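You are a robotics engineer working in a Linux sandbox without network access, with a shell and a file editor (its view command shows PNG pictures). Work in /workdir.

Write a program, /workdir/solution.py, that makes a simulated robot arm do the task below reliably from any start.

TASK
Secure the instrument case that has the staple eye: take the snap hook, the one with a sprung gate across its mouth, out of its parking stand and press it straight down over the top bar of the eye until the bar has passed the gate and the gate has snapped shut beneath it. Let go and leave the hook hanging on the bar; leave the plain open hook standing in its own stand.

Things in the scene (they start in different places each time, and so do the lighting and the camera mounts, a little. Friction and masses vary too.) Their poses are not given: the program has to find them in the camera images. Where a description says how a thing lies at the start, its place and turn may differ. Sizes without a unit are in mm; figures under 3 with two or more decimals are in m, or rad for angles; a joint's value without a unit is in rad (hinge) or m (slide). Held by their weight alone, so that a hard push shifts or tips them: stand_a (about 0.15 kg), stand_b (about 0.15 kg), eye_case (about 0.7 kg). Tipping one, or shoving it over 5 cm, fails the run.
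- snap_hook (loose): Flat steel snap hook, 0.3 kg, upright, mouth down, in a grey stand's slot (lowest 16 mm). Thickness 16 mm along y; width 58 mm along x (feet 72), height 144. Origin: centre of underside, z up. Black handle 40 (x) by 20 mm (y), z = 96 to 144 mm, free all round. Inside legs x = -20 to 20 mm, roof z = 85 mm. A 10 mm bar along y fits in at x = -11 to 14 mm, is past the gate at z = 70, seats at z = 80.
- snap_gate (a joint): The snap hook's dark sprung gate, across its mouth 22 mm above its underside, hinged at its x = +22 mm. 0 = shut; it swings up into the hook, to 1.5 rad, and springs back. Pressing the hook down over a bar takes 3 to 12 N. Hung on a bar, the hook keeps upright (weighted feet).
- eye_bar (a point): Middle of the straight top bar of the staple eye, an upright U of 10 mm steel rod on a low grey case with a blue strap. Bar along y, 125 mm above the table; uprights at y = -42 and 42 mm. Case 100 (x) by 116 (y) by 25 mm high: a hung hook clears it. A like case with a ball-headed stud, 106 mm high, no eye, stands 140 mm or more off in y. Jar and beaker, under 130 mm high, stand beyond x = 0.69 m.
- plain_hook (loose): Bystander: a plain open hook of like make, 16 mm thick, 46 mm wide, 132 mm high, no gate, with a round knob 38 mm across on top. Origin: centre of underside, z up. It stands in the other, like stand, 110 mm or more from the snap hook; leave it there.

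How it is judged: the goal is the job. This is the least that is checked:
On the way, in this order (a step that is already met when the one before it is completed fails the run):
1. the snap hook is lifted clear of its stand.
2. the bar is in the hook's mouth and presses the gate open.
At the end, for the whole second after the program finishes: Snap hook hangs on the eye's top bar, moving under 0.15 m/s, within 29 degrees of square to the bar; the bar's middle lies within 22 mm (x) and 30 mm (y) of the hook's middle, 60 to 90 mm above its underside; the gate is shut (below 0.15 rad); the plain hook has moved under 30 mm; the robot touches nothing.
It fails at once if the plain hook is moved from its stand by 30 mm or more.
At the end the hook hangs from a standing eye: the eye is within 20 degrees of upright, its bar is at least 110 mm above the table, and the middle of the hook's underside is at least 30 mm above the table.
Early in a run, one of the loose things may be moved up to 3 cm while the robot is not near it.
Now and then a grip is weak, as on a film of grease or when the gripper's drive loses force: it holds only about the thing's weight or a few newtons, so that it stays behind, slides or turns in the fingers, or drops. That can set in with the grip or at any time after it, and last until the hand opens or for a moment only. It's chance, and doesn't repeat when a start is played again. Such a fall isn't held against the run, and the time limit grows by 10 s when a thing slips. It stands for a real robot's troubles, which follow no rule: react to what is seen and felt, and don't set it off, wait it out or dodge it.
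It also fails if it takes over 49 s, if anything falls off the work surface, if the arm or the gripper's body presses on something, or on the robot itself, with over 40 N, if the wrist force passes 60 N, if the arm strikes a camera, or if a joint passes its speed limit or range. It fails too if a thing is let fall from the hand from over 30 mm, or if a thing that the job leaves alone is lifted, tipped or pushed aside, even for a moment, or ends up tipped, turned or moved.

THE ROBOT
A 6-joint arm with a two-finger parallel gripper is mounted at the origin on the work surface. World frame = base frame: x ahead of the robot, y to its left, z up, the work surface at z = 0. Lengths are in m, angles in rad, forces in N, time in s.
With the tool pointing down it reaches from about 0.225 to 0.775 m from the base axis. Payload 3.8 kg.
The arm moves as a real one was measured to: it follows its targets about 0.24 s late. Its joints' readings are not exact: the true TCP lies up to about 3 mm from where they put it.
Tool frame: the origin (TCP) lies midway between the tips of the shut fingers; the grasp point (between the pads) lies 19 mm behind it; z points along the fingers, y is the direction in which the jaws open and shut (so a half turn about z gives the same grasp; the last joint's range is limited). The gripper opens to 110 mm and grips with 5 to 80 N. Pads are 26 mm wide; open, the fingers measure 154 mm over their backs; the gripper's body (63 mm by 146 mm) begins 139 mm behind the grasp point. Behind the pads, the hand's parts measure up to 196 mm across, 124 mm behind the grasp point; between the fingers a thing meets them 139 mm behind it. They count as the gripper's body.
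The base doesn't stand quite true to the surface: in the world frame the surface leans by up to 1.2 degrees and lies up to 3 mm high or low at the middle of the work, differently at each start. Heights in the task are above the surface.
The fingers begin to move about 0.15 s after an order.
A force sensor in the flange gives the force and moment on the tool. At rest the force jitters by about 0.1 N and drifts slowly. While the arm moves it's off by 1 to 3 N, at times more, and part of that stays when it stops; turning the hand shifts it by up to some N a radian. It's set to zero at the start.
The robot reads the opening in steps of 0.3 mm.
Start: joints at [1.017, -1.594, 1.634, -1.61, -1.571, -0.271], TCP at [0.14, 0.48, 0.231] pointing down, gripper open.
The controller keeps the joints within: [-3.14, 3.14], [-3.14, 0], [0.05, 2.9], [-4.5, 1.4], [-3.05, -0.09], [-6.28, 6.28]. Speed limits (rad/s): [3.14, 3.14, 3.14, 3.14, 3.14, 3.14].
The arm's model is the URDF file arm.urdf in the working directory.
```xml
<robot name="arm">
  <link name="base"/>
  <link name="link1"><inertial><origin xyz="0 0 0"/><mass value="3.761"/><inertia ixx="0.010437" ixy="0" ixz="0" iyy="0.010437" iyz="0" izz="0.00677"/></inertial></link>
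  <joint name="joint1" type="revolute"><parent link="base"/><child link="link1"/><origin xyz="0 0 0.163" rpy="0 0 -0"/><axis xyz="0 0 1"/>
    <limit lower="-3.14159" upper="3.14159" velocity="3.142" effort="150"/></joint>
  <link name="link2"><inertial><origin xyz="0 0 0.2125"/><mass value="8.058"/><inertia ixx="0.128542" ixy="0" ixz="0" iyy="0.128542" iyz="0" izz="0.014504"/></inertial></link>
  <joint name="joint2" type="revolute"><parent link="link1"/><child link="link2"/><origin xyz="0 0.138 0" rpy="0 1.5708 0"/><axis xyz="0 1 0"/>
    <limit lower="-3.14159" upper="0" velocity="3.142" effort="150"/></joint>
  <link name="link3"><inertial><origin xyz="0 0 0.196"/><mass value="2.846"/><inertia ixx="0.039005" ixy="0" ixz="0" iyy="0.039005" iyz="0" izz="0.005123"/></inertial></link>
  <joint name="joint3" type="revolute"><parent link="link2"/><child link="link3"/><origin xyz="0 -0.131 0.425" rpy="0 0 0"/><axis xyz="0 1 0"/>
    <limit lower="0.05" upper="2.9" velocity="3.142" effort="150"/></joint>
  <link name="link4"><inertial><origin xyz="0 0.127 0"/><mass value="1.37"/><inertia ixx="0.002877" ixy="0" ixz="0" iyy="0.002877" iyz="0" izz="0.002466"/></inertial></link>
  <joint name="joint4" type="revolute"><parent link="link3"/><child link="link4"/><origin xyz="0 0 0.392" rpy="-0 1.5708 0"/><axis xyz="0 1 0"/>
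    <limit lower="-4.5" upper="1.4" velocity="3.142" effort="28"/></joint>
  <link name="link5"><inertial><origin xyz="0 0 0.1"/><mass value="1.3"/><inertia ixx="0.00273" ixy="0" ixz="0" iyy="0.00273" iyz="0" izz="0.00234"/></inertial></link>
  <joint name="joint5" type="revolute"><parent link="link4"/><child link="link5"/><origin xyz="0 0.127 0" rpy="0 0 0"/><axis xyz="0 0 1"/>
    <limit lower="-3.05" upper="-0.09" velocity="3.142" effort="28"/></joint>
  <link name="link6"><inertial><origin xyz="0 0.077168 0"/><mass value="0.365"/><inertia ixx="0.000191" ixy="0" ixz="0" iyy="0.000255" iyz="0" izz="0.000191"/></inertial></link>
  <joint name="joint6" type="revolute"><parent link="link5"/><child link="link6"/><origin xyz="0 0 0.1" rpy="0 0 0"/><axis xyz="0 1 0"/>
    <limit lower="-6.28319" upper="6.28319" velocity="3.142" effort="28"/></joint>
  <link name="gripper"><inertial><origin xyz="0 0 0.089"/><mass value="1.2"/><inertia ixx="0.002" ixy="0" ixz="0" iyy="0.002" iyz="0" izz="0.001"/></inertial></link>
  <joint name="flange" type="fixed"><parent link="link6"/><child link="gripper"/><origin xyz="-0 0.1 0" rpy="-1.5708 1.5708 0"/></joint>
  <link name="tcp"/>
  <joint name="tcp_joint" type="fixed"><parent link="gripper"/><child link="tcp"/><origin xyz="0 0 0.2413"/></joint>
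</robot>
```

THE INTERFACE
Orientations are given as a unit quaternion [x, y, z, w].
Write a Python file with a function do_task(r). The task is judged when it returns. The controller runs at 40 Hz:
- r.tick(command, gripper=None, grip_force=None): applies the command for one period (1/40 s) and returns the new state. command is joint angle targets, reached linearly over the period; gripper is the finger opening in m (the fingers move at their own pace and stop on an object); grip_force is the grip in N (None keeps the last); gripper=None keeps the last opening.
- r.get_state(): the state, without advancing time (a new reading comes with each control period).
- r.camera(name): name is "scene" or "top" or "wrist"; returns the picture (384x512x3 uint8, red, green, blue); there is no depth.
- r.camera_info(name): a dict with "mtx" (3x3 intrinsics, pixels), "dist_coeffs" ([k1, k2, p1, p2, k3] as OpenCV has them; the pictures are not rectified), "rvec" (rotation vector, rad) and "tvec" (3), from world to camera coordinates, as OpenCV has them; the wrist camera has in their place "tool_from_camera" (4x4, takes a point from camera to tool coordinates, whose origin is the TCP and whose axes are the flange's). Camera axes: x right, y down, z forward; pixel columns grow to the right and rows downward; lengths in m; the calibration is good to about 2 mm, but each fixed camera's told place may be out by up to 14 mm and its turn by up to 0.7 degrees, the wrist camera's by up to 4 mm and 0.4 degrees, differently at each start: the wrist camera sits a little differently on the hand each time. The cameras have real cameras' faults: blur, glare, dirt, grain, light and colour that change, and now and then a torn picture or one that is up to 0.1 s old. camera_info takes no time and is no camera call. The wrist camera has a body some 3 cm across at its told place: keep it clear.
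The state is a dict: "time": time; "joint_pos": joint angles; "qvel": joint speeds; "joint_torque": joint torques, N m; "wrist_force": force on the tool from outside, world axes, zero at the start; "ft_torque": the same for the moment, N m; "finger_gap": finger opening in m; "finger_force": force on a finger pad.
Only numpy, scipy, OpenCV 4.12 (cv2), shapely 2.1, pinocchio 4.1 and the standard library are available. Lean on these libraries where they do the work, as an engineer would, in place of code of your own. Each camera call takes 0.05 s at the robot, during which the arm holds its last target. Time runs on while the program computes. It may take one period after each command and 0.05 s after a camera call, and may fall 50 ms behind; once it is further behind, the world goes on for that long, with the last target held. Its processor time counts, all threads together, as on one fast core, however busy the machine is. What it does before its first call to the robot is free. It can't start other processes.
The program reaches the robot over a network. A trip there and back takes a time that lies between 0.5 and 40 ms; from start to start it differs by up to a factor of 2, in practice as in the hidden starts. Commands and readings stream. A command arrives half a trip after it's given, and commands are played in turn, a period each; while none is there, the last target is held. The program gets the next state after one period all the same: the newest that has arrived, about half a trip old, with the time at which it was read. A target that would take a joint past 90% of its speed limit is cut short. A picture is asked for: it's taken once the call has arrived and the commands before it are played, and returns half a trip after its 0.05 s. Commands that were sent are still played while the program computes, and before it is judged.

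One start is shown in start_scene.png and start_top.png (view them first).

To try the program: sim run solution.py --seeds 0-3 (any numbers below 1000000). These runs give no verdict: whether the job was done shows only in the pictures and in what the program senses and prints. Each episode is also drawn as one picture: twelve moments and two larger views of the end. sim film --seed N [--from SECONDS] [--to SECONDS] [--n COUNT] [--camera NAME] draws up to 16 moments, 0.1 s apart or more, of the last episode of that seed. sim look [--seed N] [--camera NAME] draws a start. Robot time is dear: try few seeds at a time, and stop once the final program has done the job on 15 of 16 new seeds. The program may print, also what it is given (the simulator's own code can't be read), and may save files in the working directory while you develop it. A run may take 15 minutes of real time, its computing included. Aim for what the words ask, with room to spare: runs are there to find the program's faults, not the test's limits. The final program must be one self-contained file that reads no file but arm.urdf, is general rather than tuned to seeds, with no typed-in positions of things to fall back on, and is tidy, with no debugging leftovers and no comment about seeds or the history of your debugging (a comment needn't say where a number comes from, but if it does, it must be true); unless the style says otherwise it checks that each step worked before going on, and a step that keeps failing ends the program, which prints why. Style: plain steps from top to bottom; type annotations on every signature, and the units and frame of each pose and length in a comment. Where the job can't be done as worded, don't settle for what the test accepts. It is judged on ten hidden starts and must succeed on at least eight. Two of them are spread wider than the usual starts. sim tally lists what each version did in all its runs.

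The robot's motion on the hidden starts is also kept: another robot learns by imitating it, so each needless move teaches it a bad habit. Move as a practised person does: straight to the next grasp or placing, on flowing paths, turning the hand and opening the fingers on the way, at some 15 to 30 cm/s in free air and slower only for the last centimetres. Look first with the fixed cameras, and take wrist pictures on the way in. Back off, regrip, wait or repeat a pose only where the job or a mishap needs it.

View /workdir/start_scene.png

View /workdir/start_top.png

```bash
cd /workdir; ls -la; sim --help; sim run --help; sim look --help; sim film --help; nproc; python -V
```

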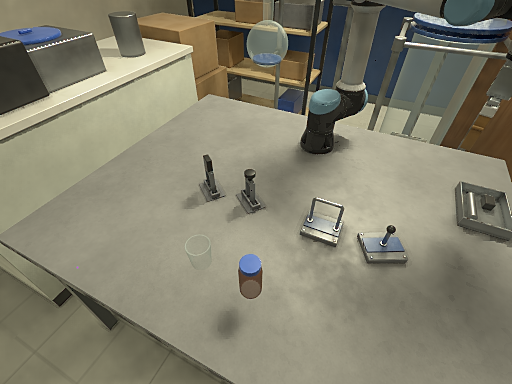

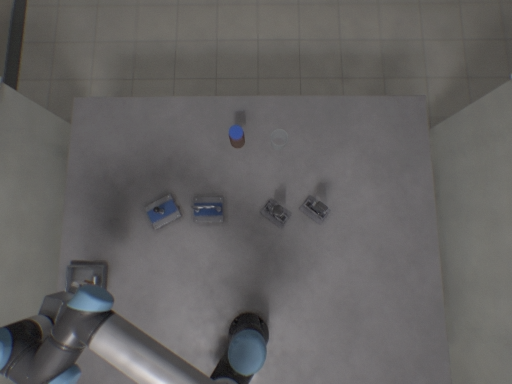

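```text
total 460
drwxr-xr-x  3 agent agent   4096 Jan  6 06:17 .
drwxr-xr-x 23 root  root    4096 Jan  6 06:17 ..
-rw-r--r--  1 agent agent   2853 Jan  1  1970 arm.urdf
drwxr-xr-x  2 agent agent   4096 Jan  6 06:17 pics
-rw-r--r--  1 agent agent 238537 Jan  1  1970 start_scene.png
-rw-r--r--  1 agent agent 209657 Jan  1  1970 start_top.png
usage: sim [-h] {run,look,film,tally} ...

positional arguments:
  {run,look,film,tally}

options:
  -h, --help            show this help message and exit
usage: sim run [-h] [--seeds SEEDS] [--film] program

positional arguments:
  program

options:
  -h, --help     show this help message and exit
  --seeds SEEDS
  --film
usage: sim look [-h] [--seed SEED] [--camera CAMERA]

options:
  -h, --help       show this help message and exit
  --seed SEED
  --camera CAMERA
usage: sim film [-h] [--seed SEED] [--from START] [--to STOP] [--n N]
                [--camera CAMERA]

options:
  -h, --help       show this help message and exit
  --seed SEED
  --from START
  --to STOP
  --n N
  --camera CAMERA
4
Python 3.13.15
```

```bash
cd /workdir; ls pics; mkdir -p data; cat > probe.py <<'E'
import numpy as np, cv2, pickle, time
def do_task(r):
    d={}
    for n in ['scene','top','wrist']:
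        d[n]=r.camera(n); d[n+'_info']=r.camera_info(n)
        print(n,{k:np.round(np.array(v),4).tolist() for k,v in d[n+'_info'].items()})
    d['s']=r.get_state(); print(d['s'])
    import os
    k=len(os.listdir('data'))
    pickle.dump(d,open(f'data/p{k}.pkl','wb'))
E
time sim run probe.py --seeds 0-1; ls data pics; sim look --seed 0 --camera wrist; cat arm.urdf | head -5; python -c "import matplotlib" 
```

```text
seed 0: ran (1.46 s)
  peaks (forces smoothed over 0.04 s; joint_speed as a share of its limit): {'wrist_N': 0.03, 'joint_speed': 0.0}
  printed:
    scene {'mtx': [[269.3689, 0.0, 255.5], [0.0, 269.3689, 191.5], [0.0, 0.0, 1.0]], 'dist_coeffs': [0.003, -0.0001, 0.0, 0.0, 0.0], 'rvec': [1.4114, 2.1824, -0.8231], 'tvec': [0.2315, -0.2641, 1.2316]}
    top {'mtx': [[313.048, 0.0, 253.236], [0.0, 312.592, 189.604], [0.0, 0.0, 1.0]], 'dist_coeffs': [-0.0538, 0.0624, 0.0001, 0.0006, -0.0206], 'rvec': [2.1315, -2.1609, 0.1378], 'tvec': [-0.0389, 0.5407, 1.1748]}
    wrist {'mtx': [[215.232, 0.0, 250.636], [0.0, 230.656, 189.58], [0.0, 0.0, 1.0]], 'dist_coeffs': [0.0, 0.0, 0.0, 0.0, 0.0], 'tool_from_camera': [[0.0001, 0.9764, 0.2159, -0.0709], [-1.0, -0.0001, 0.0009, -0.0014], [0.0009, -0.2159, 0.9764, -0.2203], [0.0, 0.0, 0.0, 1.0]]}
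    {'time': 0.1583, 'joint_pos': array([ 1.0167  , -1.594296,  1.6338  , -1.610304, -1.5708  , -0.271296]), 'qvel': array([ 2.51092668e-05, -5.42678882e-04, -4.18543351e-05,  7.93853339e-04,
            1.12248945e-04, -7.37983291e-04]), 'joint_torque': array([ 8.03906355e-03, -2.37341608e+01, -2.45600084e+01, -2.78548145e+00,
           -1.75901775e-02,  1.59938236e-03]), 'wrist_force': array([-0.19386001,  0.11122335, -0.23002641]), 'ft_torque': array([-0.00363226, -0.00506761, -0.0081811 ]), 'finger_force': 0.0, 'finger_gap': 0.110514}
seed 1: ran (1.46 s)
  peaks (forces smoothed over 0.04 s; joint_speed as a share of its limit): {'wrist_N': 0.03, 'joint_speed': 0.0}
  printed:
    scene {'mtx': [[269.3689, 0.0, 255.5], [0.0, 269.3689, 191.5], [0.0, 0.0, 1.0]], 'dist_coeffs': [0.003, -0.0001, 0.0, 0.0, 0.0], 'rvec': [1.4483, 2.1164, -0.8464], 'tvec': [0.2047, -0.2826, 1.211]}
    top {'mtx': [[313.048, 0.0, 253.236], [0.0, 312.592, 189.604], [0.0, 0.0, 1.0]], 'dist_coeffs': [-0.0538, 0.0624, 0.0001, 0.0006, -0.0206], 'rvec': [2.129, -2.1728, 0.134], 'tvec': [-0.0105, 0.5276, 1.1935]}
    wrist {'mtx': [[215.232, 0.0, 250.636], [0.0, 230.656, 189.58], [0.0, 0.0, 1.0]], 'dist_coeffs': [0.0, 0.0, 0.0, 0.0, 0.0], 'tool_from_camera': [[0.0001, 0.9764, 0.2159, -0.0709], [-1.0, -0.0001, 0.0009, -0.0014], [0.0009, -0.2159, 0.9764, -0.2203], [0.0, 0.0, 0.0, 1.0]]}
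    {'time': 0.1583, 'joint_pos': array([ 1.0167  , -1.594296,  1.6338  , -1.610304, -1.5708  , -0.271308]), 'qvel': array([ 0.00070708, -0.00081866,  0.00109442, -0.00026578,  0.00064623,
           -0.00024676]), 'joint_torque': array([-4.97087573e-01, -2.29064590e+01, -2.46178369e+01, -2.83302032e+00,
           -5.38911111e-02,  4.13074639e-03]), 'wrist_force': array([ 0.01553629,  0.20166268, -0.13404028]), 'ft_torque': array([ 0.00061694, -0.01417028,  0.00322127]), 'finger_force': 0.0, 'finger_gap': 0.110514}
2 run
data:
p0.pkl
p1.pkl

pics:
picture: /workdir/pics/look_1.png
<robot name="arm">
  <link name="base"/>
  <link name="link1"><inertial><origin xyz="0 0 0"/><mass value="3.761"/><inertia ixx="0.010437" ixy="0" ixz="0" iyy="0.010437" iyz="0" izz="0.00677"/></inertial></link>
  <joint name="joint1" type="revolute"><parent link="base"/><child link="link1"/><origin xyz="0 0 0.163" rpy="0 0 -0"/><axis xyz="0 0 1"/>
    <limit lower="-3.14159" upper="3.14159" velocity="3.142" effort="150"/></joint>

real	0m7.119s
user	0m0.066s
sys	0m0.013s
Traceback (most recent call last):
  File "<string>", line 1, in <module>
    import matplotlib
ModuleNotFoundError: No module named 'matplotlib'
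```

View /workdir/pics/look_1.png

```bash
cd /workdir; for s in 1 2 3 4 5 6 7 8; do for c in top scene; do p=$(sim look --seed $s --camera $c | cut -d' ' -f2); cp $p data/look_${s}_$c.png; done; done; python -c "
import cv2,numpy as np
a=[cv2.imread(f'data/look_{s}_top.png') for s in range(1,9)]
print(a[0].shape)
a=[cv2.resize(x[90:300,100:400],None,fx=2,fy=2,interpolation=cv2.INTER_CUBIC) for x in a]
cv2.imwrite('m1.png',np.vstack([np.hstack(a[i:i+2]) for i in (0,2,4,6)]))
a=[cv2.imread(f'data/look_{s}_scene.png') for s in range(1,9)]
a=[cv2.resize(x[110:320,140:440],None,fx=2,fy=2,interpolation=cv2.INTER_CUBIC) for x in a]
cv2.imwrite('m2.png',np.vstack([np.hstack(a[i:i+2]) for i in (0,2,4,6)]))
"
```

View /workdir/m1.png

View /workdir/m2.png

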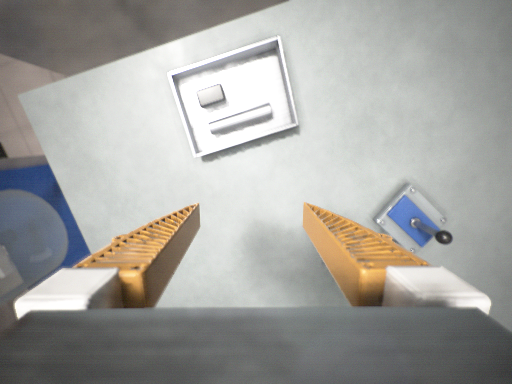

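```text
(384, 512, 3)
```

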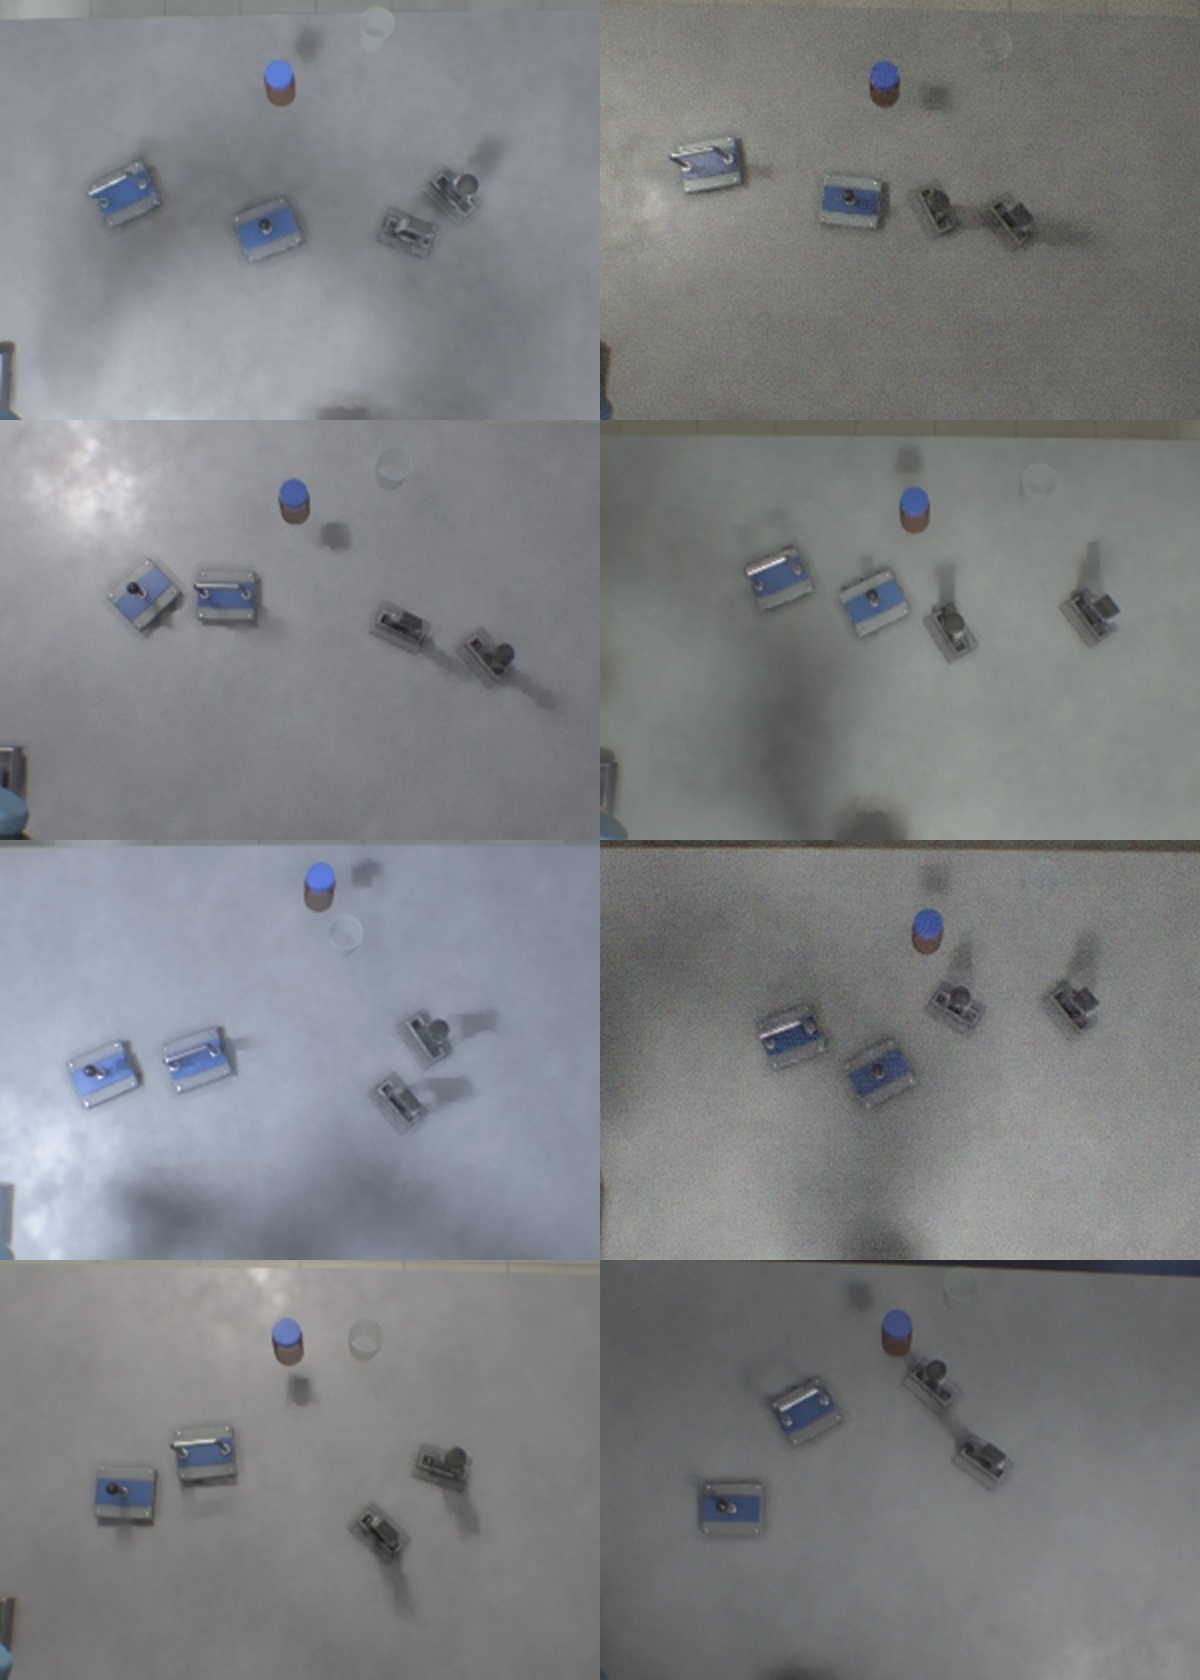

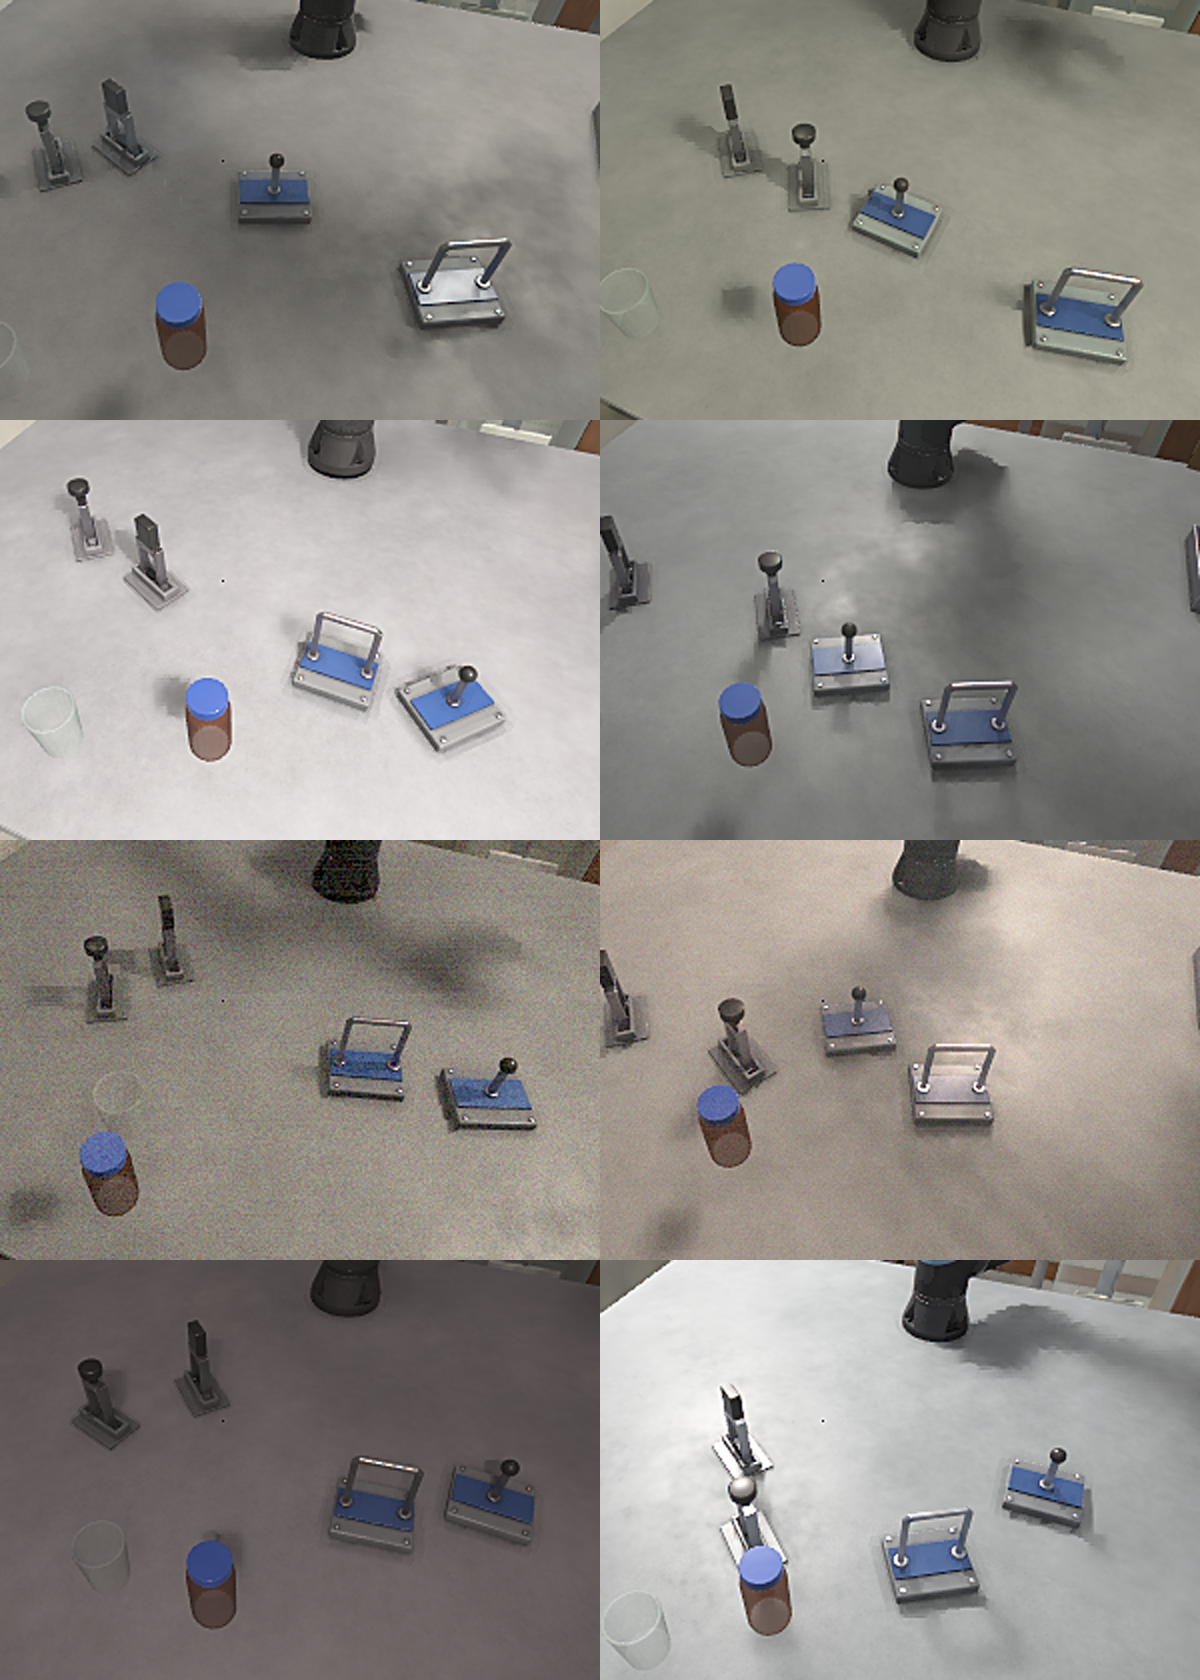

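```bash
cd /workdir; cat > u.py <<'E'
import numpy as np, cv2, pickle
def cam(info):
    R=cv2.Rodrigues(np.array(info['rvec'],float))[0]; return np.array(info['mtx']),np.array(info['dist_coeffs'],float),R,np.array(info['tvec'],float)
def back(info,uv,z):
    K,D,R,t=cam(info); n=cv2.undistortPoints(np.array([[uv]],float),K,D)[0,0]
    d=R.T@np.r_[n,1]; o=-R.T@t; return o+d*(z-o[2])/d[2]
E
python -c "
from u import *
d=pickle.load(open('data/p0.pkl','rb'))
for n in ['top','scene']:
    K,D,R,t=cam(d[n+'_info']);print(-R.T@t)
for uv in [(316,208),(276,213),(208,209),(163,211),(237,140),(88,275)]: print(back(d['top_info'],uv,0.02))
cv2.imwrite('m1.png',np.hstack([d['top'],d['scene']])[...,::-1])
"
```

View /workdir/m1.png

```text
[ 0.36736269 -0.02717645  1.25187849]
[1.05406664 0.17294559 0.66880986]
[ 0.45086382 -0.26693382  0.02      ]
[ 0.43449252 -0.10875339  0.02      ]
[0.45562055 0.15890588 0.02      ]
[0.45109277 0.33791949 0.02      ]
[0.73403698 0.04075714 0.02      ]
[0.20676417 0.62930095 0.02      ]
```

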